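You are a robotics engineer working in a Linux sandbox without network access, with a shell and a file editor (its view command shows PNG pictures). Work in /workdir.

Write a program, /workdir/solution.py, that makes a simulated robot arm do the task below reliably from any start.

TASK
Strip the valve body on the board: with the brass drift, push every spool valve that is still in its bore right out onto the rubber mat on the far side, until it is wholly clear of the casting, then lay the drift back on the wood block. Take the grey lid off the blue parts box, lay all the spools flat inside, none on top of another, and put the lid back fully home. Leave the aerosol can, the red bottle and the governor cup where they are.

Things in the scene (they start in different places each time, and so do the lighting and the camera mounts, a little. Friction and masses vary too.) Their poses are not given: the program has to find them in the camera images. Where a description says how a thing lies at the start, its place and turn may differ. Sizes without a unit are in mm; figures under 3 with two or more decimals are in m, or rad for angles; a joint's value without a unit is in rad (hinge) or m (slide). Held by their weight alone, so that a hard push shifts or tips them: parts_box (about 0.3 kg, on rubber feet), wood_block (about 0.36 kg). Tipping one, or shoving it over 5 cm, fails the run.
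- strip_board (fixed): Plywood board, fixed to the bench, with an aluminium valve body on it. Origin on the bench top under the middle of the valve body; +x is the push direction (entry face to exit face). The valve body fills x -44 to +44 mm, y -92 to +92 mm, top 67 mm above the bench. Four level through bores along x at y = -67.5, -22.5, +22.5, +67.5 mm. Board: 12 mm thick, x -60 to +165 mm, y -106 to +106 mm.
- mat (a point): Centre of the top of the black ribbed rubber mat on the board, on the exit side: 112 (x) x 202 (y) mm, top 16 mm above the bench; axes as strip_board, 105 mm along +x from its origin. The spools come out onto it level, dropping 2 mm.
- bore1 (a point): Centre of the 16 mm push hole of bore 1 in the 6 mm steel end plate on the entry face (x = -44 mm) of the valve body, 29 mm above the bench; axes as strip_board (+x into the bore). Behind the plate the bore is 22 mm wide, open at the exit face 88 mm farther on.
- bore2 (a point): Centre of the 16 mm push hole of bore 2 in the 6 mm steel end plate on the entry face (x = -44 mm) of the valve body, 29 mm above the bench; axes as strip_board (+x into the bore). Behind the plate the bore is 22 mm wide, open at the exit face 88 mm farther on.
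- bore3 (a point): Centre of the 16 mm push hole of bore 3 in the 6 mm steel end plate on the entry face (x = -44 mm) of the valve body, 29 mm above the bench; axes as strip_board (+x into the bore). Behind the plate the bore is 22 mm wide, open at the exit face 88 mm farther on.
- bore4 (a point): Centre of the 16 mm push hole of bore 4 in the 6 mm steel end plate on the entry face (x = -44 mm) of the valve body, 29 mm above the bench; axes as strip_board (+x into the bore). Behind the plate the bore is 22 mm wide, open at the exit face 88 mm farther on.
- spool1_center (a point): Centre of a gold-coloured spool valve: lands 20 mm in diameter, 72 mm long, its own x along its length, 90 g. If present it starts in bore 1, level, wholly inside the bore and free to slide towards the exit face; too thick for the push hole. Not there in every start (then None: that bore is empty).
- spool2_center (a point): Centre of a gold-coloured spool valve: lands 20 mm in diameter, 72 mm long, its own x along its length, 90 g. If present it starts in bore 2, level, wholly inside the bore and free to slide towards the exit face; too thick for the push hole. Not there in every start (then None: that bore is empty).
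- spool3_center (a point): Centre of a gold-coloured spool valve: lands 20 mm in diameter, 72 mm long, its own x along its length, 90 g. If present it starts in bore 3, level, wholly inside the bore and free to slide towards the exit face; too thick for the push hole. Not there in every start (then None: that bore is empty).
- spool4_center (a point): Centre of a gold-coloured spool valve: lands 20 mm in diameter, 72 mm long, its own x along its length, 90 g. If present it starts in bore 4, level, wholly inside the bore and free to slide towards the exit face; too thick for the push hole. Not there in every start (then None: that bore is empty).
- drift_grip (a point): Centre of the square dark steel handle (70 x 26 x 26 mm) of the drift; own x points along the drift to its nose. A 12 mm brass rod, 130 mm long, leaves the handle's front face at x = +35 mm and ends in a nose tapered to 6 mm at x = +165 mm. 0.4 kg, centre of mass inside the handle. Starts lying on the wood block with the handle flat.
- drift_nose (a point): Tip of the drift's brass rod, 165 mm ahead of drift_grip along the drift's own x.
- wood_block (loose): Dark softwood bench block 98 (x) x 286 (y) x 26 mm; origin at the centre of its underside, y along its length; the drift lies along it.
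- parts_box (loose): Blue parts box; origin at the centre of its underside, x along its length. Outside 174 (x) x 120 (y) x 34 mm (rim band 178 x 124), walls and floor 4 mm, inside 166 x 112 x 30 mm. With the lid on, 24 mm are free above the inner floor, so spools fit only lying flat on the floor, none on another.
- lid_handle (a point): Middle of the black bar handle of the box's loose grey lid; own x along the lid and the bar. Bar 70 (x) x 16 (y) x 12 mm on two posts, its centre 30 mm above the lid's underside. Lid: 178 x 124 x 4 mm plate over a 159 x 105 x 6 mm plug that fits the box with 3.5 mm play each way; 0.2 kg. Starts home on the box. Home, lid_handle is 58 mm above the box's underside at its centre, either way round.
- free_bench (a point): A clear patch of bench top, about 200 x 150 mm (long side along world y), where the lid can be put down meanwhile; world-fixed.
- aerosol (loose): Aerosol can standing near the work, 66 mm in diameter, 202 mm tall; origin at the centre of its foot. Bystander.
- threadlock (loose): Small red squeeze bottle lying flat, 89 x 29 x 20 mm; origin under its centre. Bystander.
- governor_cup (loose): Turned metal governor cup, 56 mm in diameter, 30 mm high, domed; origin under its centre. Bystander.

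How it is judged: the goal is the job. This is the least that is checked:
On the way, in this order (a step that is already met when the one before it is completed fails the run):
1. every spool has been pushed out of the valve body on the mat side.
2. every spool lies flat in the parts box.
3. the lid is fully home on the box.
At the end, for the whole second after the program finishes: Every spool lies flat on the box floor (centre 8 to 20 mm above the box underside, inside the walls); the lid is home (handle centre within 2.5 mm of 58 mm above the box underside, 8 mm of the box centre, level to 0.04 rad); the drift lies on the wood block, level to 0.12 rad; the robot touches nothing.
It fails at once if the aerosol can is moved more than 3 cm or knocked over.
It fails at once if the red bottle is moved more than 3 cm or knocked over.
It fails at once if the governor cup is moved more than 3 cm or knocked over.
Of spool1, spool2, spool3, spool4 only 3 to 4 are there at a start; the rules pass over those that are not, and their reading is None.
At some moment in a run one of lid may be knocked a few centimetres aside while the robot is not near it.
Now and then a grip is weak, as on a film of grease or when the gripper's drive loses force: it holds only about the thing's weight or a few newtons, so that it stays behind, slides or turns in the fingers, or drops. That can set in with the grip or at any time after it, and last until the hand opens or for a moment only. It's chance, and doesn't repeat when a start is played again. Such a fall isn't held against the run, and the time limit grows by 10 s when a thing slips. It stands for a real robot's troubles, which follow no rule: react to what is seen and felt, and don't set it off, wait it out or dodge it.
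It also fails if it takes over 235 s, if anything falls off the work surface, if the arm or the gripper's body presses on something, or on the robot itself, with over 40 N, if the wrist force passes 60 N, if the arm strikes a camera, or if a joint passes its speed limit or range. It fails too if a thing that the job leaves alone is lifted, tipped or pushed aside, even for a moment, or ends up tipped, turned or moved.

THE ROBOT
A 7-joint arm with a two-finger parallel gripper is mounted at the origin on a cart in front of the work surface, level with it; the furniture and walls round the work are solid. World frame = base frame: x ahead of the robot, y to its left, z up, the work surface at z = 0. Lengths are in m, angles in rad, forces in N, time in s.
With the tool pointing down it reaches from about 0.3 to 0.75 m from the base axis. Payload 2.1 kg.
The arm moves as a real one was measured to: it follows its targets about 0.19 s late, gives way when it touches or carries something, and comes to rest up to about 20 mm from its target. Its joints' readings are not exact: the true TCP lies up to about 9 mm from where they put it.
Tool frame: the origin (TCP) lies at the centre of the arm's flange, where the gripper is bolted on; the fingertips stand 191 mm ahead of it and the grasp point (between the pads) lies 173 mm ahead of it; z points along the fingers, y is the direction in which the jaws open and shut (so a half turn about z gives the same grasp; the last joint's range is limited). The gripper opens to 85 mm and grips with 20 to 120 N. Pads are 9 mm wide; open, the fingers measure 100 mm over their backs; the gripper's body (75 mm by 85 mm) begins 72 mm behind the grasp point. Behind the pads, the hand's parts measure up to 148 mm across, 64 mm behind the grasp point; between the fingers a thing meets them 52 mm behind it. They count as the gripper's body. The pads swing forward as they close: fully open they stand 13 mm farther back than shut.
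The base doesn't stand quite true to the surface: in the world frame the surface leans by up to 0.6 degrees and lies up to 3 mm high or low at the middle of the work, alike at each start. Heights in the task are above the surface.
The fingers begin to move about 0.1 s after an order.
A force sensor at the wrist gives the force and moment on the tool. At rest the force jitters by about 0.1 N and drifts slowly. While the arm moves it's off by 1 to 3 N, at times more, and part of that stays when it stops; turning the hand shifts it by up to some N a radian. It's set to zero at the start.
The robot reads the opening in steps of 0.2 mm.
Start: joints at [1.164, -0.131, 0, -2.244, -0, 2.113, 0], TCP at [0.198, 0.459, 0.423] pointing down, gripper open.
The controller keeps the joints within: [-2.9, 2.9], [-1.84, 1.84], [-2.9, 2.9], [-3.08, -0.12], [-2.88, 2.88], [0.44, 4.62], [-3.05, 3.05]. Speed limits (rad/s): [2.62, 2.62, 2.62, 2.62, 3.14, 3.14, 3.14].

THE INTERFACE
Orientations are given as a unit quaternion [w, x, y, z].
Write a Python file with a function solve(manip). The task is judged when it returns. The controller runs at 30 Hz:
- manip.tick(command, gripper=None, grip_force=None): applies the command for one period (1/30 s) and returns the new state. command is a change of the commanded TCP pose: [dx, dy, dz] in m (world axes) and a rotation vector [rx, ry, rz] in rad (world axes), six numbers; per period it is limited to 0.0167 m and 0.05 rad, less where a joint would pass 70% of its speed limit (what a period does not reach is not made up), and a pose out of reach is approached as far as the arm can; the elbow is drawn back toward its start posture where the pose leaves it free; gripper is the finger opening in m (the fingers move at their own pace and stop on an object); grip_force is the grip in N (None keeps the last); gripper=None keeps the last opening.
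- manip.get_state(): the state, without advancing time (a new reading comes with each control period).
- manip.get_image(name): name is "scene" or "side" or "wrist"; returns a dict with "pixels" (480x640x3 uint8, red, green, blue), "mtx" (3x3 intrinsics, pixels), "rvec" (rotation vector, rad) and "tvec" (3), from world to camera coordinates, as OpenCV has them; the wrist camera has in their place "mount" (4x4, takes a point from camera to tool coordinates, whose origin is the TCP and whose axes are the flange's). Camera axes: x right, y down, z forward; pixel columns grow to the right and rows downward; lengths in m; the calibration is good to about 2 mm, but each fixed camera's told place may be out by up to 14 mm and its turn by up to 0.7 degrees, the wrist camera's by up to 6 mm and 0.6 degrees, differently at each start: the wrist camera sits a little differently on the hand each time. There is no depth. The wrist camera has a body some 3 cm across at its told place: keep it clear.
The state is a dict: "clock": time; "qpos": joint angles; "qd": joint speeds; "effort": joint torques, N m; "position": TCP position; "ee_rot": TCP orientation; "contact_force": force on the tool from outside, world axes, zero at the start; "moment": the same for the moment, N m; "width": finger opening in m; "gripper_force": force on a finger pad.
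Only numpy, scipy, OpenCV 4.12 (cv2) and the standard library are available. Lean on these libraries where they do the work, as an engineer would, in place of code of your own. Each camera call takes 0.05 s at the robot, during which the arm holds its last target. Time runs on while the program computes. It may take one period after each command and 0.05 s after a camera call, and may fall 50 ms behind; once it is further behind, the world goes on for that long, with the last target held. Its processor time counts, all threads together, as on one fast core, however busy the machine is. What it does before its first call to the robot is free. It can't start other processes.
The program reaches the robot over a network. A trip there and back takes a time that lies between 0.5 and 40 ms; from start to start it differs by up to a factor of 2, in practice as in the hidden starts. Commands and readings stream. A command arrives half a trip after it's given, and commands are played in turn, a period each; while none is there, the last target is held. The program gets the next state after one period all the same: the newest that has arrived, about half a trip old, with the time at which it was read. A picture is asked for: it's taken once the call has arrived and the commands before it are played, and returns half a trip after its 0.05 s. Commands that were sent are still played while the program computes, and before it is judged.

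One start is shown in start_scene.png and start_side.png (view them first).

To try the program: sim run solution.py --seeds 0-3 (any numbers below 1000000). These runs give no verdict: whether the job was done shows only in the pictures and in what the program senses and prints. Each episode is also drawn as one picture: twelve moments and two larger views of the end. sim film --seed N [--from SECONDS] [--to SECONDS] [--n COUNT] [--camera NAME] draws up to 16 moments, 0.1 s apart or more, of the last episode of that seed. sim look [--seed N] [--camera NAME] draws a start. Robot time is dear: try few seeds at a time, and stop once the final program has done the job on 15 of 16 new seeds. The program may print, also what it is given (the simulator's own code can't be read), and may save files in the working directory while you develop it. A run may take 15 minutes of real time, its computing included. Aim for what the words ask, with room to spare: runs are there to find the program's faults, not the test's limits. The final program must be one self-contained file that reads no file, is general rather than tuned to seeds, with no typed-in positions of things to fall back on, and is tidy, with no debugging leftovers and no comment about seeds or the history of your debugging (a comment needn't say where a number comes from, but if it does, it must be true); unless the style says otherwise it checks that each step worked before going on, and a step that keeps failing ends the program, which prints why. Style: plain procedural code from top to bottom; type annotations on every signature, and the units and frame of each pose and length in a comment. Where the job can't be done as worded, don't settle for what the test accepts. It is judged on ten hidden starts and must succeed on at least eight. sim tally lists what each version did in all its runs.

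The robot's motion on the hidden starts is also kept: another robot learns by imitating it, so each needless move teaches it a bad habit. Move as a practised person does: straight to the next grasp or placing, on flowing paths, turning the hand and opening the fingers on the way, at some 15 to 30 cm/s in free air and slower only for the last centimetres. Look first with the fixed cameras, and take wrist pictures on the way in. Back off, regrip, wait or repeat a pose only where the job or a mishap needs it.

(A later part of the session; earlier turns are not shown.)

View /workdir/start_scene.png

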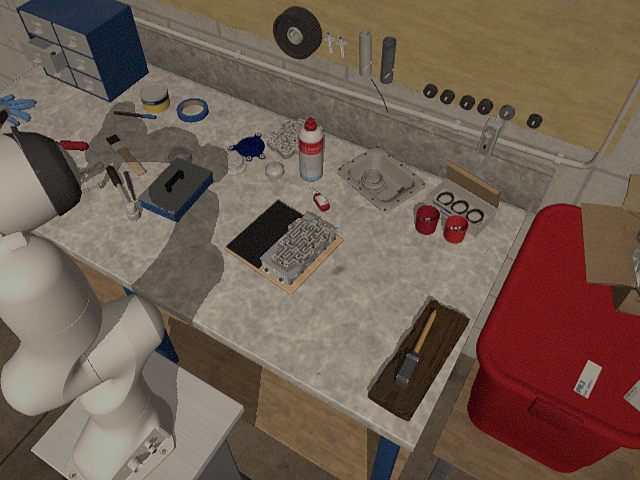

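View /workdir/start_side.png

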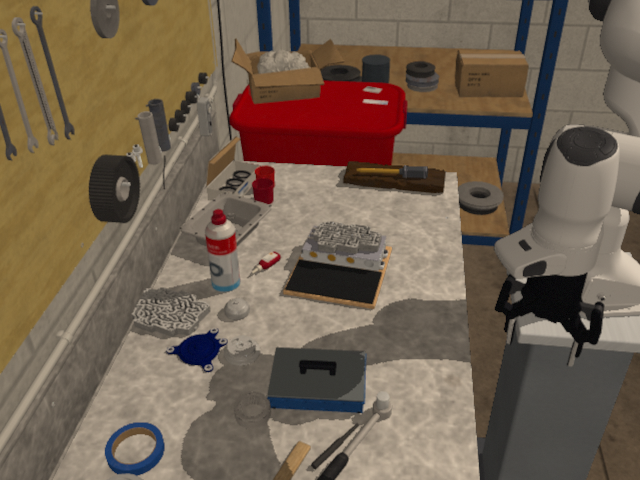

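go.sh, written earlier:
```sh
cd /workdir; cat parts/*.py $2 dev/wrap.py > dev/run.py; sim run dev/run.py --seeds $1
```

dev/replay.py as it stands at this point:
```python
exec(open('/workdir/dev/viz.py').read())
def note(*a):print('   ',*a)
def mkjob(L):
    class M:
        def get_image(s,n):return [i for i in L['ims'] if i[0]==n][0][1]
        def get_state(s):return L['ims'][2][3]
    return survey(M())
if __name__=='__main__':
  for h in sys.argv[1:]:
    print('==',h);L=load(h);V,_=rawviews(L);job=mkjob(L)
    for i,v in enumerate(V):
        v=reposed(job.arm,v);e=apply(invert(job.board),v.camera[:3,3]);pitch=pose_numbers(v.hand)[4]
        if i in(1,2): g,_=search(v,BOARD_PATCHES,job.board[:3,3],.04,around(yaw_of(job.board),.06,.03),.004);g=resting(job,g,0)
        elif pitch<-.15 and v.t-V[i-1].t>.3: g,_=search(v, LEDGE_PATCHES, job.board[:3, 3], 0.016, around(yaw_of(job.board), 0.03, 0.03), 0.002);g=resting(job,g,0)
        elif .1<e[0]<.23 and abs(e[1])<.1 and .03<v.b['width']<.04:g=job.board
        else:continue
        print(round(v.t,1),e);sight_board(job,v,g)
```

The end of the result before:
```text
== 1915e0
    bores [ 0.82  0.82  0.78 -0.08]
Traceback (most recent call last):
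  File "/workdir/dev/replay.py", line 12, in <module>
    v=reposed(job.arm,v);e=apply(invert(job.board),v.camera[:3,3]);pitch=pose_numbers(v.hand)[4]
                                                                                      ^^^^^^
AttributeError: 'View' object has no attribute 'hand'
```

```bash
cd /workdir; export OPENBLAS_NUM_THREADS=1; sed -i 's/for i,v in enumerate(V):/for i,u in enumerate(V):/; s/v=reposed(job.arm,v)/v=reposed(job.arm,u)/; s/v\.hand/u.hand/; s/v\.t/u.t/g; s/v\.b\[/u.b[/' dev/replay.py; python3 dev/replay.py 1915e0 7b06c1 6fe5d1
```

```text
== 1915e0
    bores [ 0.82  0.82  0.78 -0.08]
2.5 [0.2367 0.1071 0.3623]
    sight 0.81 [-5.8224 -5.5554  3.5027 30.5749 -5.8771 -9.2866]
      cal 0.3 [ 0.      0.0036  0.0001 -0.0033 -0.0007 -0.0019  0.0002] [ 0.5306 -0.0346  0.0005  1.7693 -0.001  -0.0005]
3.1 [0.1512 0.0289 0.3463]
    sight 0.93 [-0.6076  4.5969 -1.4929  0.8166  2.079  -0.487 ]
      cal 3.6 [ 0.      0.0025  0.0001 -0.0015  0.0123 -0.0026  0.0134] [ 0.526  -0.0321 -0.      1.7484 -0.0053 -0.0011]
9.2 [-0.1733  0.0181  0.3074]
    sight 0.94 [ 1.6529  2.2866 -1.6452  1.7491 -0.2678 -0.0943]
      cal 1.9 [ 0.      0.0005  0.0031 -0.002   0.0179 -0.0003  0.0135] [ 0.5266 -0.0287  0.0005  1.7486 -0.0084 -0.0047]
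19.1 [-0.1758  0.0183  0.3073]
    sight 0.94 [ 0.0915  0.0433 -0.2075  3.3811  0.036  -0.0378]
      cal 0.6 [ 0.      0.0002  0.0031 -0.003   0.0175  0.0006  0.0139] [ 0.5265 -0.0287  0.0001  1.7489 -0.0087 -0.006 ]
44.3 [ 0.1867 -0.0813  0.276 ]
    sight 0.74 [ 0.9313  0.4157 -0.3625 -0.8535 -4.2397  1.915 ]
      cal 0.6 [ 0.     -0.0002 -0.0003 -0.0046  0.0172  0.0004  0.0133] [ 0.5255 -0.0303 -0.0004  1.7463 -0.0098 -0.0046]
49.5 [ 0.1886 -0.0254  0.2754]
    sight 0.8 [ 0.0936  0.3139  0.0871  0.7165 -1.6147  0.2147]
      cal 0.3 [ 0.      0.0001 -0.001  -0.0035  0.0173 -0.0008  0.0132] [ 0.5255 -0.0306 -0.0001  1.7459 -0.0102 -0.0042]
54.8 [0.1881 0.0167 0.2766]
    sight 0.81 [ 0.1063  0.0599  0.1194  0.6782 -0.9138 -1.544 ]
      cal 0.1 [ 0.      0.0003 -0.0011 -0.003   0.0176 -0.0014  0.0129] [ 0.5255 -0.0306 -0.      1.746  -0.0104 -0.0042]
== 7b06c1
    bores [0.88 0.7  0.9  0.97]
2.7 [0.1499 0.1297 0.3613]
    sight 0.89 [ -7.9173 -12.5809   4.6219   5.047   -1.1911  -5.8847]
      cal 0.3 [ 0.      0.0033  0.0001 -0.0038  0.0013 -0.0007  0.0001] [ 0.5821 -0.0164  0.0009  1.7729 -0.0001  0.0003]
3.2 [0.0581 0.1017 0.3453]
    sight 0.74 [-1.1475  3.6889 -1.1369  1.2599  0.5072  0.2202]
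      cal 2.4 [ 0.      0.0017 -0.0005 -0.0039  0.0127 -0.0031  0.0119] [ 0.5767 -0.0153  0.0003  1.7543 -0.0014 -0.0003]
8.9 [-0.1789  0.0686  0.305 ]
    sight 0.94 [ 1.3347  2.5662 -2.7063  1.7791 -0.3563  0.6353]
      cal 1.6 [ 0.     -0.0004  0.0039 -0.0052  0.0166 -0.001   0.0114] [ 0.5766 -0.011   0.0003  1.7574 -0.0047 -0.0025]
38.5 [ 0.1824 -0.0588  0.2757]
    sight 0.77 [-0.2393  1.3644 -0.0649 -0.3582 -2.7857  4.93  ]
      cal 0.9 [ 0.     -0.0009  0.0023 -0.0044  0.013  -0.0012  0.0135] [ 0.5766 -0.0128  0.0008  1.7561 -0.0053 -0.0005]
39.2 [ 0.1738 -0.042   0.263 ]
    sight 0.75 [-0.3224 -0.4152  0.022   0.2424 -0.6229  0.18  ]
      cal 0.3 [ 0.     -0.0008  0.0034 -0.0046  0.0131 -0.0007  0.0138] [ 0.5767 -0.0121  0.0007  1.7569 -0.0056 -0.0005]
44.5 [0.1832 0.0116 0.2773]
    sight 0.81 [ 0.1165 -0.258  -0.4523  0.4396 -4.5263 -1.0029]
      cal 0.2 [ 0.     -0.001   0.0035 -0.0049  0.0131 -0.0006  0.014 ] [ 0.5767 -0.0121  0.0006  1.7568 -0.0062 -0.0006]
49.8 [0.181  0.0551 0.276 ]
    sight 0.72 [-0.0189 -0.2541 -0.287   0.5853 -4.9078 -5.2631]
      cal 0.6 [ 0.     -0.0014  0.003  -0.0048  0.0133 -0.0012  0.0141] [ 0.5766 -0.0124  0.0008  1.7561 -0.0073 -0.0011]
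== 6fe5d1
    bores [ 0.66 -0.07  0.56  0.62]
2.5 [0.0922 0.1425 0.3618]
    sight 0.89 [  0.2705 -22.5313   4.288   33.9698   2.4422 -13.0113]
      cal 0.6 [ 0.      0.0024  0.0001 -0.0039  0.0026 -0.0035  0.0005] [ 0.595   0.0184  0.0001  1.4807  0.0005 -0.0016]
3.1 [0.0171 0.0849 0.3464]
    sight 0.4 [-0.0162  3.879  -0.2163  2.3055  0.0522 -0.0237]
9.3 [-0.175  -0.0768  0.3067]
    sight 0.91 [-4.4141 12.625  -3.6518 -3.0199 -0.4869 -1.0478]
      cal 3.2 [ 0.     -0.0009  0.0037 -0.0058  0.0162 -0.0027  0.0152] [ 0.5892  0.0231 -0.0003  1.4611  0.      0.0014]
18.3 [-0.1785  0.0466  0.3154]
    sight 0.94 [-0.4811 -0.0799 -0.1102  2.7962 -0.0104 -0.0668]
      cal 0.5 [ 0.     -0.0009  0.0017 -0.0074  0.0165 -0.0018  0.0144] [ 0.5887  0.0218 -0.001   1.4604  0.0002  0.0013]
32.8 [-0.1782  0.0465  0.3152]
    sight 0.94 [-0.1381  0.0153 -0.0493  1.2082  0.0368 -0.0667]
      cal 0.1 [ 0.     -0.0008  0.0012 -0.0076  0.0167 -0.0016  0.0142] [ 0.5886  0.0215 -0.0012  1.4601  0.0002  0.0012]
59.3 [-0.1804 -0.0823  0.3096]
    sight 0.92 [ 0.0858  0.1246 -0.099  -0.7675  0.1889 -0.346 ]
      cal 0.1 [ 0.     -0.0013  0.0012 -0.0081  0.0167 -0.0015  0.0141] [ 0.5885  0.0216 -0.0011  1.46    0.0003  0.0011]
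68.2 [-0.1802 -0.0824  0.3096]
    sight 0.91 [ 0.0576  0.1422 -0.0783 -0.2979  0.2134 -0.1657]
      cal 0.0 [ 0.     -0.0016  0.0013 -0.0084  0.0166 -0.0014  0.0142] [ 0.5884  0.0216 -0.0011  1.46    0.0003  0.001 ]
77.0 [-0.1801 -0.0822  0.3102]
    sight 0.91 [-0.3942  0.8016  0.4856  1.2877  0.205  -0.1649]
      cal 1.4 [ 0.     -0.0018  0.0019 -0.0094  0.0161 -0.0002  0.0146] [ 0.5883  0.0218 -0.0013  1.4604  0.0003  0.0013]
```

```bash
cd /workdir; wc -l parts/*; cat parts/a_head.py parts/b_vision.py parts/c_models.py
```

```bash
cd /workdir; cat parts/d_arm.py
```

```bash
cd /workdir; cat parts/e_job.py
```

```bash
cd /workdir; cat parts/f_drift.py
```

```bash
cd /workdir; cat parts/g_box.py
```

```bash
cd /workdir; cat dev/go.sh dev/wrap.py dev/ed.py dev/viz.py dev/replay.py; ls dev data pics | head -120; sim tally
```

```text
   63 parts/a_head.py
  227 parts/b_vision.py
  159 parts/c_models.py
  230 parts/d_arm.py
  233 parts/e_job.py
  244 parts/f_drift.py
  389 parts/g_box.py
 1545 total
"""Strip the valve body with the drift, box the spools and close the box.

Units are m, rad, N and s throughout.  A "pose" is a 4x4 matrix that takes points from a
thing's own frame to the world (robot base) frame, unless its comment names another frame.
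The "hand" frame has its origin at the grasp point, x towards the wrist camera, y along the
jaws' travel and z up the fingers, so that a hand pointing straight down is only turned about
the world's z.  A "goal" is a hand pose in the world written as [x, y, z, yaw, pitch, roll],
its yaw unwrapped so that it also says which way round the last joint is wound.
"""
from collections import deque
from dataclasses import dataclass, replace
from itertools import product
from typing import Any, Callable, Optional, Sequence

import cv2
import numpy as np
from scipy.optimize import least_squares
from scipy.spatial.distance import cdist
from scipy.spatial.transform import Rotation

cv2.setNumThreads(1)
Array = np.ndarray


class StepFailed(Exception):
    """A step of the job keeps failing; the message says why."""


# ------------------------------------------------------------------------------ geometry

def make_pose(x: float = 0.0, y: float = 0.0, z: float = 0.0,
              yaw: float = 0.0, pitch: float = 0.0, roll: float = 0.0) -> Array:
    """Pose from a position (m) and z-y-x angles (rad); positive pitch dips the own x axis."""
    pose = np.eye(4)
    pose[:3, :3] = Rotation.from_euler("ZYX", [yaw, pitch, roll]).as_matrix()
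    pose[:3, 3] = x, y, z
    return pose


def pose_numbers(pose: Array) -> Array:
    """[x, y, z, yaw, pitch, roll] (m, rad) of a pose, in the frame that the pose is given in."""
    return np.r_[pose[:3, 3], Rotation.from_matrix(pose[:3, :3]).as_euler("ZYX")]


def yaw_of(pose: Array) -> float:
    """Heading (rad) of a pose's own x axis."""
    return float(np.arctan2(pose[1, 0], pose[0, 0]))


def wrap(angle: float, period: float = 2 * np.pi) -> float:
    """The angle (rad) brought within half a period of zero."""
    return (angle + period / 2) % period - period / 2


def apply(pose: Array, points: Any) -> Array:
    """Points (m, last axis xyz) taken from the pose's own frame to its parent frame."""
    return np.asarray(points, float) @ pose[:3, :3].T + pose[:3, 3]


def invert(pose: Array) -> Array:
    """The pose of the parent frame in the own frame."""
    return np.linalg.inv(pose)


# ------------------------------------------------------------------------------ pictures

@dataclass
class View:
    colours: Array      # red, green, blue, 1 for the lit bench top; NaN where the hand is
    mtx: Array          # intrinsics, pixels
    camera: Array       # pose of the camera in the world
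    joints: Optional[Array] = None      # joint readings (rad) when a wrist picture was taken


def make_view(image: dict, camera: Array) -> View:
    """A view from a camera's picture and the camera's pose in the world."""
    sample = image["pixels"][::8, ::8].reshape(-1, 3)
    level = sample.min(axis=1)
    white = np.median(sample[level >= np.percentile(level, 85)], axis=0)
    colours = cv2.transform(np.ascontiguousarray(image["pixels"], np.float32), np.diag(1 / white))
    return View(colours, np.array(image["mtx"]), camera)


def fixed_view(image: dict) -> View:
    """A view from a fixed camera's picture, at its told place."""
    from_world = np.eye(4)
    from_world[:3, :3] = cv2.Rodrigues(np.array(image["rvec"], float))[0]
    from_world[:3, 3] = np.ravel(image["tvec"])
    return make_view(image, invert(from_world))


def project(view: View, points: Array) -> Array:
    """Pixel (column, row) of world points (m)."""
    rays = (points - view.camera[:3, 3]) @ view.camera[:3, :3] @ view.mtx.T
    return rays[..., :2] / np.maximum(rays[..., 2:], 1e-3)


def colours_at(view: View, pixels: Array) -> Array:
    """Colours at a 2-D array of pixels; NaN outside the picture."""
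    return cv2.remap(view.colours, pixels.astype(np.float32), None, cv2.INTER_LINEAR,
                     borderValue=(np.nan,) * 3)


def ramp(value: Array, zero: float, one: float) -> Array:
    """0 at `zero`, 1 at `one`, linear in between."""
    return np.clip((value - zero) / (one - zero), 0.0, 1.0)


def shade(colours: Array, name: str) -> Array:
    """One named measure of colours.  The first few are linear, for placing edges; the rest
    are memberships from 0 to 1, for finding things."""
    red, green, blue = colours[..., 0], colours[..., 1], colours[..., 2]
    light = (red + green + blue) / 3
    if name in ("darkness", "contrast"):
        return -light
    if name == "gloom":
        return -np.log(light + 0.05) / 2
    if name == "yellowness":
        return 2 * (green - blue)
    if name == "blueness":
        return 2 * (blue - red)
    warmth = (red - blue) / (red + blue + 0.1)
    if name == "warmth":
        return 2 * warmth
    if name == "black":
        return ramp(light, 0.6, 0.2) * ramp(np.abs(warmth), 0.2, 0.1)
    if name == "steel":
        return ramp(light, 0.8, 0.55) * ramp(np.abs(warmth), 0.13, 0.06)
    if name == "blue":
        return ramp(warmth, -0.08, -0.25)
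    if name == "red":
        return ramp((red - green) / (red + green + 0.1), 0.25, 0.4)
    not_red = ramp((green - blue) / (np.abs(red - blue) + 0.02), 0.15, 0.3)
    if name == "wood":
        return ramp(warmth, 0.04, 0.14) * not_red
    if name == "dark wood":
        return ramp(warmth, 0.03, 0.1) * ramp(light, 0.7, 0.5) * not_red
    if name == "gold":
        return ramp((green - blue) / (green + blue + 0.1), 0.06, 0.15) * not_red
    if name == "brass":
        return ramp(green - blue, 0.08, 0.25) * not_red
    raise KeyError(name)


def plan_view(view: View, centre: Array, half: Sequence[int], cell: float) -> Array:
    """Colours on the level plane through `centre` (world, m): rows along y, columns along x,
    `half` (x, y) cells of size `cell` (m) each way."""
    x, y = np.meshgrid(*(centre[k] + np.arange(-half[k], half[k] + 1) * cell for k in (0, 1)))
    return colours_at(view, project(view, np.dstack([x, y, np.full_like(x, centre[2])])))


def blanked(view: View, corners: Array) -> View:
    """The view without the part that is covered by a convex thing with these corners (world, m)."""
    colours = view.colours.copy()
    hull = cv2.convexHull(np.round(np.clip(project(view, corners), -5e3, 5e3)).astype(np.int32))
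    cv2.fillConvexPoly(colours, hull, (np.nan,) * 3)
    return replace(view, colours=colours)


def cuboid(pose: Array, half: Sequence[float]) -> Array:
    """Corners (world, m) of a block about a pose (world), with half sizes in m."""
    return apply(pose, np.array(list(product((-1, 1), repeat=3))) * half)


# A patch is (shade, weight, x0, x1, y0, y1, z): a level rectangle in a thing's own frame (m)
# where that shade is expected (weight > 0) or not (weight < 0).
Patch = tuple[str, float, float, float, float, float, float]


def search(view: View, patches: Sequence[Patch], centre: Array, reach: Any,
           yaws: Sequence[float], cell: float) -> tuple[Array, float]:
    """Best level pose (world) of a pattern of patches within `reach` (m, one figure or x and y)
    of `centre` (world, m), and its score, the weighted sum of the patches' mean shades."""
    eye = view.camera[:3, 3]
    plane = centre + [0, 0, patches[0][6]]
    corners = np.array([[(x0, y0, z), (x1, y0, z), (x1, y1, z), (x0, y1, z)]
                        for _, _, x0, x1, y0, y1, z in patches])
    # Each rectangle is cast along the line of sight onto the plane of the first one.
    outlines = [apply(make_pose(*centre, yaw), corners) - eye for yaw in yaws]
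    outlines = [(eye + rays * (plane[2] - eye[2]) / rays[..., 2:] - plane)[..., :2] / cell
                for rays in outlines]
    size = int(np.abs(outlines).max()) + 2
    span = (np.ones(2) * reach / cell).astype(int)
    colours = plan_view(view, plane, span + size, cell)
    maps = {name: np.nan_to_num(shade(colours, name)).astype(np.float32)
            for name in {patch[0] for patch in patches}}
    best_score, best_pose = -np.inf, np.eye(4)
    for yaw, outline in zip(yaws, outlines):
        kernels = {name: np.zeros((2 * size + 1,) * 2, np.float32) for name in maps}
        for (name, weight, *_), polygon in zip(patches, outline):
            mask = np.zeros(kernels[name].shape, np.uint8)
            cv2.fillConvexPoly(mask, np.round((polygon + size) * 16).astype(np.int32), 1, shift=4)
            kernels[name] += mask * np.float32(weight / max(np.count_nonzero(mask), 1))
        scores = sum(cv2.matchTemplate(maps[name], kernels[name], cv2.TM_CCORR) for name in maps)
        _, score, _, cell_xy = cv2.minMaxLoc(scores)
        if score > best_score:
            x, y = centre[:2] + (np.array(cell_xy) - span) * cell
            best_score, best_pose = score, make_pose(x, y, centre[2], yaw)
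    return best_pose, best_score


# An edge is (shade, start, end, inward): a straight line in a thing's own frame (m), and the
# direction in which the shade is higher ("contrast": either).  An outline gives a thing's edges as they are seen
# from a point (m) in its own frame.
Edge = tuple[str, Sequence[float], Sequence[float], Sequence[float]]
Outline = Callable[[Array], list[Edge]]


def find_edges(view: View, pose: Array, outline: Outline, reach: int,
               spacing: float) -> tuple[Array, Array, Array, int]:
    """Look up to `reach` pixels across a thing's edges, every `spacing` (m) along them.
    Gives the edge points found (own frame, m), their pixels, the pixel normals, and the
    number of points looked for."""
    names, points, along, inward = [], [], [], []
    for name, start, end, side in outline(apply(invert(pose), view.camera[:3, 3])):
        run = np.subtract(end, start)
        count = max(2, int(np.linalg.norm(run) / spacing))
        names += [name] * count
        points.append(start + np.outer((np.arange(count) + 0.5) / count, run))
        along += [run / np.linalg.norm(run)] * count
        inward += [side] * count
    names, points = np.array(names), np.vstack(points)
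    pixels = project(view, apply(pose, points))
    tangents = project(view, apply(pose, points + 1e-3 * np.array(along))) - pixels
    tangents /= np.linalg.norm(tangents, axis=1, keepdims=True)
    normals = tangents[:, ::-1] * [1, -1]
    sides = project(view, apply(pose, points + 1e-3 * np.array(inward))) - pixels
    normals *= np.where(np.sum(normals * sides, axis=1, keepdims=True) < 0, -1, 1)
    offsets = np.arange(-reach - 2, reach + 3)
    across = pixels[:, None] + offsets[:, None] * normals[:, None]
    colours = np.mean([colours_at(view, across + shift * tangents[:, None])
                       for shift in (-1, 0, 1)], axis=0)
    profiles = np.zeros(colours.shape[:2])
    for name in set(names):
        # On a wide search a dark thing's edge is told from its neighbours' by its ratio.
        measure = "gloom" if name == "darkness" and reach > 3 else name
        profiles[names == name] = shade(colours[names == name], measure)
    visible = np.isfinite(profiles[:, reach:reach + 5]).all(axis=1)
    slopes = np.nan_to_num(profiles[:, 2:] - profiles[:, :-2])
    slopes[names == "contrast"] = np.abs(slopes[names == "contrast"])
    nearness = 1 - 0.5 * (offsets[2:-2] / reach) ** 2
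    peak = np.argmax(slopes[:, 1:-1] * nearness, axis=1) + 1
    before, top, after = (slopes[np.arange(len(peak)), peak + k] for k in (-1, 0, 1))
    found = visible & (top > 0.035) & (top >= before) & (top >= after)
    shift = offsets[peak + 1] + (after - before) / np.maximum(4 * top - 2 * (before + after), 1e-6)
    return (points[found], (pixels + shift[:, None] * normals)[found], normals[found],
            int(visible.sum()))


def nudged(pose: Array, change: Array) -> Array:
    """The pose shifted (m) and turned (rotation vector, rad) in its own frame."""
    step = np.eye(4)
    step[:3, :3] = cv2.Rodrigues(change[3:])[0]
    step[:3, 3] = change[:3]
    return pose @ step


def edge_gaps(view: View, pose: Array, match: tuple) -> Array:
    """How far (pixels) a thing at `pose` (world) would lie from the edges found for it."""
    points, pixels, normals, _ = match
    return np.sum((project(view, apply(pose, points)) - pixels) * normals, axis=1)


def softened(gaps: Array, scale: float) -> Array:
    """Gaps (pixels) shrunk beyond `scale`, so that stray edges carry little weight."""
    return np.sign(gaps) * scale * np.sqrt(np.log1p((gaps / scale) ** 2))


def fit(views: Sequence[View], guess: Array, outline: Outline, doubt: Sequence[float],
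        reaches: Sequence[int] = (8, 4, 3), spacing: float = 0.003) -> tuple[Array, float]:
    """Pose (world) that lays an outline on the edges in the views, and the share of the
    outline that is matched.  `doubt` is how far the guess may be out along (m) and about
    (rad) its own axes."""
    doubt, change, share = np.array(doubt), np.zeros(6), 0.0
    for reach in reaches:
        matches = [find_edges(view, nudged(guess, change * doubt), outline, reach, spacing)
                   for view in views]
        if sum(len(match[0]) for match in matches) < 8:
            return guess, 0.0

        def misses(trial: Array) -> Array:
            pose = nudged(guess, trial * doubt)
            gaps = [edge_gaps(view, pose, match) for view, match in zip(views, matches)]
            return np.r_[softened(np.concatenate(gaps), reach / 5), trial]

        result = least_squares(misses, change, method="lm", ftol=1e-3, xtol=1e-3, max_nfev=60)
        change = result.x
        share = np.sum(np.abs(result.fun[:-6]) < softened(1.2, reach / 5)) / sum(match[3] for match in matches)
    return nudged(guess, change * doubt), float(share)


# ------------------------------------------------------------------------------ the things
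BOARD_PATCHES: list[Patch] = [
    ("black", 1.0, 0.065, 0.159, -0.099, 0.099, 0.016),
    ("black", -0.3, 0.165, 0.180, -0.099, 0.099, 0.012),
    ("black", -0.15, 0.065, 0.159, 0.105, 0.120, 0.012),
    ("black", -0.15, 0.065, 0.159, -0.120, -0.105, 0.012),
    ("black", -0.3, -0.030, 0.030, -0.070, 0.070, 0.060),
    ("wood", 0.2, 0.161, 0.166, -0.104, 0.104, 0.010),
    ("wood", 0.1, 0.050, 0.160, 0.101, 0.106, 0.010),
    ("wood", 0.1, 0.050, 0.160, -0.106, -0.101, 0.010),
    ("wood", 0.2, -0.060, -0.046, -0.104, 0.104, 0.012)]
LEDGE_PATCHES: list[Patch] = [
    ("wood", 1.0, -0.060, -0.044, -0.106, 0.106, 0.012),
    ("wood", -0.5, -0.078, -0.066, -0.106, 0.106, 0.012),
    ("wood", -0.5, -0.038, -0.026, -0.090, 0.090, 0.012),
    ("wood", -0.2, -0.060, -0.044, 0.107, 0.125, 0.012),
    ("wood", -0.2, -0.060, -0.044, -0.125, -0.107, 0.012)]
BLOCK_PATCHES: list[Patch] = [
    ("dark wood", 1.0, -0.049, 0.049, -0.143, 0.143, 0.018),
    ("dark wood", -0.2, -0.075, -0.055, -0.143, 0.143, 0.018),
    ("dark wood", -0.2, 0.055, 0.075, -0.143, 0.143, 0.018)]
DRIFT_PATCHES: list[Patch] = [
    ("brass", 1.0, 0.044, 0.162, -0.004, 0.004, 0.0),
    ("brass", -0.5, 0.044, 0.162, 0.012, 0.020, 0.0),
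    ("brass", -0.5, 0.044, 0.162, -0.020, -0.012, 0.0),
    ("brass", -0.2, 0.169, 0.185, -0.006, 0.006, 0.0),
    ("steel", 0.6, -0.035, 0.035, -0.012, 0.012, 0.006)]
STUCK_DRIFT_PATCHES: list[Patch] = [
    ("steel", 1.0, -0.035, 0.043, -0.012, 0.012, 0.006),
    ("black", 0.5, -0.022, 0.022, -0.012, 0.012, 0.013),
    ("black", -0.25, -0.035, 0.035, 0.020, 0.030, -0.013),
    ("black", -0.25, -0.035, 0.035, -0.030, -0.020, -0.013),
    ("black", -0.25, -0.055, -0.042, -0.012, 0.012, -0.013),
    ("brass", 0.5, 0.046, 0.058, -0.005, 0.005, 0.0)]
LID_PATCHES: list[Patch] = [
    ("gloom", 1.0, -0.033, 0.033, -0.006, 0.006, 0.003),
    ("gloom", -0.3, -0.033, 0.033, 0.011, 0.030, 0.003),
    ("gloom", -0.3, -0.033, 0.033, -0.030, -0.011, 0.003),
    ("gloom", -0.2, 0.038, 0.055, -0.008, 0.008, 0.003),
    ("gloom", -0.2, -0.055, -0.038, -0.008, 0.008, 0.003),
    ("blue", -0.3, -0.060, 0.060, -0.035, 0.035, -0.020),
    ("wood", -0.3, -0.060, 0.060, -0.035, 0.035, -0.020)]
BOX_PATCHES: list[Patch] = [
    ("blue", 1.0, -0.087, 0.087, -0.065, -0.055, 0.017),
    ("blue", 1.0, -0.087, 0.087, 0.055, 0.065, 0.017),
    ("blue", 0.7, -0.092, -0.082, -0.060, 0.060, 0.017),
    ("blue", 0.7, 0.082, 0.092, -0.060, 0.060, 0.017),
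    ("blue", -1.0, -0.080, 0.080, -0.055, 0.055, 0.038),
    ("steel", 0.6, -0.087, 0.087, -0.060, 0.060, 0.038),
    ("black", 0.3, -0.034, 0.034, -0.007, 0.007, 0.060)]
SPOOL_PATCHES: list[Patch] = [
    ("gold", 1.0, -0.035, 0.035, -0.007, 0.007, 0.0),
    ("gold", -0.2, -0.035, 0.035, 0.011, 0.014, 0.0),
    ("gold", -0.2, -0.035, 0.035, -0.014, -0.011, 0.0),
    ("gold", -0.2, 0.040, 0.050, -0.007, 0.007, 0.0),
    ("gold", -0.2, -0.050, -0.040, -0.007, 0.007, 0.0)]
PAD_PATCHES: list[Patch] = [
    ("black", 1.0, -0.0045, 0.0045, y - 0.0005, y + 0.0005, z)
    for z in np.arange(0.176, 0.132, -0.004) for y in (-0.0435, 0.0435)]


def pad_outline(eye: Array) -> list[Edge]:
    """The black pads of the fully open fingers, in the tool frame (m)."""
    edges: list[Edge] = []
    for face, back in ((0.0427, 0.0439), (-0.0427, -0.0439)):
        edges += [("darkness", (0.0044, face, 0.176), (0.0044, face, 0.136), (-1, 0, 0)),
                  ("darkness", (-0.0044, back, 0.175), (-0.0044, back, 0.135), (1, 0, 0)),
                  ("darkness", (-0.003, face, 0.178), (0.003, face, 0.178), (0, 0, -1)),
                  ("darkness", (-0.003, back, 0.1335), (0.003, back, 0.1335), (0, 0, 1))]
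    return edges


def flanks(name: str, eye: Array, radius: float, x0: float, x1: float) -> list[Edge]:
    """The two sides of a cylinder about the own x axis from x0 to x1 (m), seen from `eye`."""
    bearing = np.arctan2(eye[2], eye[1])
    spread = np.arccos(radius / np.hypot(eye[1], eye[2]))
    sides = [(np.cos(angle), np.sin(angle)) for angle in (bearing - spread, bearing + spread)]
    return [(name, (x0, radius * y, radius * z), (x1, radius * y, radius * z), (0, -y, -z))
            for y, z in sides]


def rod_outline(eye: Array) -> list[Edge]:
    """The drift's brass rod and its two ends, in the drift's frame (m).  Shading makes the
    rod look a little thinner than it is."""
    ends: list[Edge] = [
        ("yellowness", (0.0448, -0.003, 0.0056), (0.0448, 0.003, 0.0056), (1, 0, 0)),
        ("yellowness", (0.165, -0.0015, 0.002), (0.165, 0.0015, 0.002), (-1, 0, 0))]
    return flanks("yellowness", eye, 0.0058, 0.050, 0.148) + 8 * ends


def ring_outline(eye: Array) -> list[Edge]:
    """The four bright rings on the drift's handle, in the drift's frame (m)."""
    sides = [(ring + side * 0.0008, side) for ring in (-0.029, -0.025, 0.025, 0.029) for side in (-1, 1)]
    return 2 * [("darkness", (x, -0.008, 0.013), (x, 0.008, 0.013), (side, 0, 0)) for x, side in sides]


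def drift_outline(eye: Array) -> list[Edge]:
    """The drift's rod and rings, in its own frame (m)."""
    return rod_outline(eye) + ring_outline(eye)


def rectangle(name: str, x0: float, x1: float, y0: float, y1: float, z: float,
              sign: int = 1, corner: float = 0.004) -> list[Edge]:
    """The sides of a level rectangle (own frame, m) short of its corners; the shade is higher
    inside it, or outside it if `sign` is -1."""
    return [(name, (x0, y0 + corner, z), (x0, y1 - corner, z), (sign, 0, 0)),
            (name, (x1, y0 + corner, z), (x1, y1 - corner, z), (-sign, 0, 0)),
            (name, (x0 + corner, y0, z), (x1 - corner, y0, z), (0, sign, 0)),
            (name, (x0 + corner, y1, z), (x1 - corner, y1, z), (0, -sign, 0))]


def board_outline(eye: Array) -> list[Edge]:
    """What the casting leaves in sight of the mat and of the plywood ledge before the entry
    face, in the board's frame (m)."""
    edges: list[Edge] = []
    if eye[0] > -0.08:
        # Where the eye is beyond a side of the mat, the foot of that side is its outline.
        near = 0.049 if eye[0] > 0.06 else 0.080
        tops, feet = (rectangle("darkness", near, 0.161, -0.101, 0.101, z) for z in (0.016, 0.012))
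        edges += [top if np.dot(eye - top[1], top[3]) > 0 else foot for top, foot in zip(tops, feet)]
        edges = edges if eye[0] > 0.06 else edges[1:]
    if eye[0] < -0.02:
        z = 0.001 if eye[0] < -0.06 else 0.011
        edges += [("warmth", (-0.060, -0.1, z), (-0.060, 0.1, z), (1, 0, 0))]
        for side in (-1, 1):
            y, z = side * 0.106, 0.001 if side * eye[1] > 0.106 else 0.011
            edges += 6 * [("warmth", (-0.056, y, z), (-0.044, y, z), (0, -side, 0))]
    return edges


def lid_outline(eye: Array) -> list[Edge]:
    """The lid's plate and handle bar, in the frame of the bar's middle (m)."""
    return (rectangle("contrast", -0.089, 0.089, -0.062, 0.062, -0.020)
            + 3 * rectangle("darkness", -0.035, 0.035, -0.008, 0.008, 0.0035))


def box_outline(eye: Array) -> list[Edge]:
    """The open box's rim and dark floor, in the box's frame (m)."""
    rim = rectangle("blueness", -0.089, 0.089, -0.062, 0.062, 0.0335)
    mouth = rectangle("blueness", -0.083, 0.083, -0.056, 0.056, 0.034, -1)
    floor = rectangle("blueness", -0.083, 0.083, -0.056, 0.056, 0.004, -1, 0.015)
    edges: list[Edge] = []
    for outer, upper, lower in zip(rim, mouth, floor):
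        within = np.dot(eye - outer[1], outer[3])
        edges += [outer, lower] if within > 0.008 else [upper]
    return edges


def spool_outline(eye: Array) -> list[Edge]:
    """A spool's three lands and its two ends, in its own frame (m)."""
    edges = [edge for x0, x1 in ((-0.034, -0.022), (-0.008, 0.008), (0.022, 0.034))
             for edge in flanks("yellowness", eye, 0.0099, x0, x1)]
    up = np.array([eye[1], eye[2]]) / np.hypot(eye[1], eye[2])
    for side in (-1, 1):
        y, z = 0.0099 * up * (-1 if side * eye[0] > 0.036 else 1)
        ends = [(side * 0.036, y + turn * up[1], z - turn * up[0]) for turn in (-0.003, 0.003)]
        edges += 6 * [("yellowness", *ends, (-side, 0, 0))]
    return edges
```

```text


# ------------------------------------------------------------------------------ the arm
PERIOD = 1 / 30
FLANGE = make_pose(z=0.173, pitch=np.pi)    # the tool frame in the hand frame, and the reverse
BLEND = np.hanning(13)[1:-1] / np.hanning(13).sum()     # rounds off the corners of a path
FAST, BRISK, GENTLE = 0.27, 0.16, 0.05                  # m/s
TURN_RATE = 1.1                                         # rad/s
# Each joint's frame in the one before it, from its offset (m), rise (m) and twist (quarter turns).
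LINKS = [make_pose(offset, roll=twist * np.pi / 2) @ make_pose(z=rise) for offset, rise, twist in (
    (0, 0.333, 0), (0, 0, -1), (0, 0.316, 1), (0.0825, 0, 1), (-0.0825, 0.384, -1), (0, 0, 1),
    (0.088, 0, 1))]
LAST_LINK = make_pose(z=0.107)                          # the tool frame in the last joint's
# The arm's springs, dampers and friction, fitted to its recorded response.
TOOL_STIFFNESS = np.diag([360.0] * 3 + [12.6] * 3)                      # N/m, N m/rad
JOINT_STIFFNESS = np.diag([21.0, 15.8, 26.3, 13.2, 18.4, 13.2, 5.3])    # N m/rad
TOOL_DAMPING = np.array([37.0] * 3 + [1.8] * 3)                         # N s/m, N m s/rad
JOINT_DAMPING = np.array([4.3, 4.1, 4.6, 2.9, 1.8, 1.3, 0.58])          # N m s/rad
JOINT_FRICTION = np.array([0.78, 0.85, 0.59, 0.70, 0.54, 0.38, 0.39])   # N m
UNBALANCED_WEIGHT = 1.7                                                 # N


@dataclass
class Arm:
    manip: Any
    state: dict
    mount: Array        # pose of the wrist camera in the tool frame
    target: Array       # commanded pose of the tool frame in the world
    goal: Array         # the goal now being fed to the blend
    expected: Array     # the goal that the lagging hand should be passing now
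    path: deque         # the last few goals, oldest first
    sent: deque         # the last few blended goals, oldest first
    times: deque        # the clock (s) after each of those
    forces: deque       # the last few wrist forces, world, N
    tare: Array         # wrist force taken as zero, world, N
    offsets: Array      # true joint angles less their readings, rad
    lead: Array         # the target's modelled lead over the hand, world, m and rad
    trim: Array         # the target's learnt lead over the hand, world, m and rad
    tip: Array          # the point that is kept on course, hand frame, m
    miss: Array         # what the tip is off its course by, world, m
    load: float = 0.0       # weight in the hand, N
    opening: float = 0.085  # m
    grip: float = 60.0      # N


def joint_frames(joints: Array) -> Array:
    """Poses (world) of the seven joints and of the tool frame, at joint angles (rad)."""
    frames = [np.eye(4)]
    for link, cos, sin in zip(LINKS, np.cos(joints), np.sin(joints)):
        turn = [[cos, -sin, 0, 0], [sin, cos, 0, 0], [0, 0, 1, 0], [0, 0, 0, 1]]
        frames.append(frames[-1] @ link @ turn)
    return np.array(frames[1:] + [frames[-1] @ LAST_LINK])


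def hand_pose(arm: Arm) -> Array:
    """Pose of the hand in the world."""
    return joint_frames(arm.state["qpos"] + arm.offsets)[-1] @ FLANGE


def turn_between(start: Array, end: Array) -> Array:
    """Rotation vector (world, rad) from one pose to another."""
    return Rotation.from_matrix(end[:3, :3] @ start[:3, :3].T).as_rotvec()


def start_arm(manip: Any, mount: Array) -> Arm:
    """The arm at rest where it stands; `mount` is the wrist camera's pose in the tool frame."""
    state = manip.get_state()
    tool = joint_frames(state["qpos"])[-1]
    goal = goal_for(tool @ FLANGE)
    return Arm(manip, state, mount, tool, goal, goal, path=deque([goal] * len(BLEND), len(BLEND)),
               sent=deque([goal] * 14, 14), times=deque(state["clock"] + np.arange(-13, 1) * PERIOD, 14),
               forces=deque([np.zeros(3)], 8), tare=np.zeros(3), offsets=np.zeros(7),
               lead=np.zeros(6), trim=np.zeros(6), tip=np.zeros(3), miss=np.zeros(3))


def felt(arm: Arm) -> Array:
    """Force on the tool since the last tare (world, N)."""
    return np.median(list(arm.forces)[-3:], axis=0) - arm.tare


def tare(arm: Arm) -> None:
    """Take the present force as zero."""
    arm.tare = np.median(arm.forces, axis=0)


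def needed_lead(arm: Arm, velocity: Array) -> Array:
    """How far the target must lead the TCP (world; m, rad), beyond a plain lag, to move the
    arm and its load at a velocity (world; m/s, rad/s)."""
    frames = joint_frames(arm.state["qpos"])
    axes, origins, tool = frames[:-1, :3, 2], frames[:-1, :3, 3], frames[-1]
    jacobian = np.vstack([np.cross(axes, tool[:3, 3] - origins).T, axes.T])
    speeds = np.linalg.pinv(jacobian) @ velocity
    weight = np.array([0, 0, arm.load + UNBALANCED_WEIGHT])
    wrench = TOOL_DAMPING * velocity + np.r_[weight, np.cross(tool[:3, 2] * FLANGE[2, 3], weight)]
    torques = (0.85 * JOINT_FRICTION * np.tanh(speeds / 0.015) + JOINT_DAMPING * speeds
               + jacobian.T @ wrench)
    stiffness = jacobian.T @ TOOL_STIFFNESS @ jacobian + JOINT_STIFFNESS
    return jacobian @ (np.linalg.solve(stiffness, torques) - arm.offsets) - 0.16 * velocity


def step(arm: Arm) -> None:
    """One control period: blend the path, and make up for the arm's friction and sag."""
    arm.path.append(arm.goal)
    arm.sent.append(BLEND @ np.array(arm.path))
    hand, expected = hand_pose(arm), make_pose(*arm.expected)
    arm.miss = apply(expected, arm.tip) - apply(hand, arm.tip)
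    error = np.r_[arm.miss, turn_between(hand, expected)]
    previous, wanted = (make_pose(*arm.sent[k]) @ FLANGE for k in (-2, -1))
    velocity = np.r_[wanted[:3, 3] - previous[:3, 3], turn_between(previous, wanted)] / PERIOD
    arm.lead += 0.14 * (needed_lead(arm, velocity + 6 * error) - arm.lead)
    if np.linalg.norm(velocity[:3]) < 0.11:
        arm.trim = np.clip(arm.trim + 0.7 * PERIOD * np.clip(error, -0.004, 0.004), -0.02, 0.02)
    ahead = arm.lead + arm.trim + 0.45 * error
    wanted[:3, 3] += ahead[:3] + 1.6 * (arm.sent[-1] - 2 * arm.sent[-2] + arm.sent[-3])[:3]
    wanted[:3, :3] = Rotation.from_rotvec(ahead[3:]).as_matrix() @ wanted[:3, :3]
    shift, turn = wanted[:3, 3] - arm.target[:3, 3], turn_between(arm.target, wanted)
    shift *= 0.0165 / max(np.linalg.norm(shift), 0.0165)
    turn *= 0.049 / max(np.linalg.norm(turn), 0.049)
    arm.target[:3, 3] += shift
    arm.target[:3, :3] = Rotation.from_rotvec(turn).as_matrix() @ arm.target[:3, :3]
    arm.state = arm.manip.tick(np.r_[shift, turn], arm.opening, arm.grip)
    arm.forces.append(np.array(arm.state["contact_force"]))
    arm.times.append(arm.state["clock"])
    moments = arm.state["clock"] - np.array([0.126, 0.234, 0.342])
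    arm.expected = np.array([np.interp(moments, arm.times, column).mean()
                             for column in np.array(arm.sent).T])


def never() -> bool:
    """The stop condition of a move that is always carried through."""
    return False


def move(arm: Arm, goal: Array, speed: float, until: Callable[[], bool] = never) -> bool:
    """Head straight for a goal at `speed` (m/s).  Returns while the hand is still some 0.4 s
    behind, so that the next move flows out of this one; False if `until` cut it short."""
    start = arm.goal
    seconds = max(np.linalg.norm(goal[:3] - start[:3]) / speed,
                  np.linalg.norm(goal[3:] - start[3:]) / TURN_RATE, PERIOD)
    for arm.goal in np.linspace(start, goal, int(np.ceil(seconds / PERIOD)) + 1)[1:]:
        step(arm)
        if until():
            return False
    return True


def arrive(arm: Arm, within: float, until: Callable[[], bool] = never, patience: int = 24) -> bool:
    """Let the tip come `within` (m) of the last goal, for at most `patience` periods; False
    if `until` cut it short."""
    aim = apply(make_pose(*arm.goal), arm.tip)
    for _ in range(patience):
        if np.linalg.norm(aim - apply(hand_pose(arm), arm.tip)) < within:
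            break
        step(arm)
        if until():
            return False
    return True


def halt(arm: Arm) -> None:
    """Drop the rest of the path and stay where the hand is."""
    arm.goal = arm.expected = goal_for(hand_pose(arm), arm.goal[3])
    arm.path.extend([arm.goal] * len(arm.path))
    arm.sent.extend([arm.goal] * len(arm.sent))


def fingers(arm: Arm, opening: float) -> float:
    """Move the fingers to `opening` (m) or onto a thing; gives the opening reached."""
    arm.opening = opening
    widths = []
    while len(widths) < 6 or (abs(widths[-1] - widths[-2]) > 0.0003 and len(widths) < 40):
        step(arm)
        widths.append(arm.state["width"])
    return widths[-1]


def goal_for(pose: Array, near_yaw: Optional[float] = None) -> Array:
    """A hand pose (world) as a goal, wound the way that the last joint allows, or the way
    nearest to `near_yaw` (rad)."""
    goal = pose_numbers(pose)
    middle = np.arctan2(goal[1], goal[0]) - np.pi
    if near_yaw is None:
        goal[3] = middle + np.clip(wrap(goal[3] - middle), -2.9, 2.9)
    else:
        goal[3] = near_yaw + wrap(goal[3] - near_yaw)
    return goal


def raised(goal: Array, height: float) -> Array:
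    """The goal `height` (m) higher."""
    return goal + [0, 0, height, 0, 0, 0]


def wrist_view(arm: Arm) -> View:
    """A wrist picture, posed as at the moment it was taken, with the fingers blanked out."""
    before = arm.state
    image = arm.manip.get_image("wrist")
    after = arm.manip.get_state()
    share = 1 - 0.05 / max(after["clock"] - before["clock"], 0.05)
    view = make_view(image, arm.mount)
    for side in (-1, 1):
        half = after["width"] / 2
        finger = [(-0.006, half, 0.191), (0.005, half, 0.133), (0.008, half * 0.6, 0.110),
                  (-0.003, half * 0.6, 0.100), (-0.003, -0.001, 0.100), (0.02, -0.001, 0.100),
                  (0.02, 0.12, 0.100),
                  (-0.016, 0.11, 0.120), (-0.016, half + 0.02, 0.150), (-0.008, half + 0.012, 0.191)]
        polygon = project(view, np.array(finger) * [1, side, 1])
        cv2.fillPoly(view.colours, [np.round(polygon).astype(np.int32)], (np.nan,) * 3)
    view.joints = before["qpos"] + share * (after["qpos"] - before["qpos"])
    return reposed(arm, view)


def reposed(arm: Arm, view: View) -> View:
    """A wrist view with the camera's pose (world) as the present calibration has it."""
    return replace(view, camera=joint_frames(view.joints + arm.offsets)[-1] @ arm.mount)


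def hand_in(arm: Arm, view: View) -> Array:
    """Pose of the hand in the world when a wrist picture was taken."""
    return view.camera @ invert(arm.mount) @ FLANGE


def calibrate_mount(image: dict) -> Array:
    """Pose of the wrist camera in the tool frame, from where the open pads appear."""
    view = make_view(image, np.array(image["mount"]))
    tool, _ = search(view, PAD_PATCHES, np.zeros(3), 0.010, [0.0], 0.0005)
    tool, share = fit([view], tool, pad_outline, [0.003] * 3 + [0.004] * 3, (8, 4, 2), 0.001)
    if share < 0.6:
        raise StepFailed("the wrist camera does not see the finger pads")
    return invert(tool) @ view.camera
```

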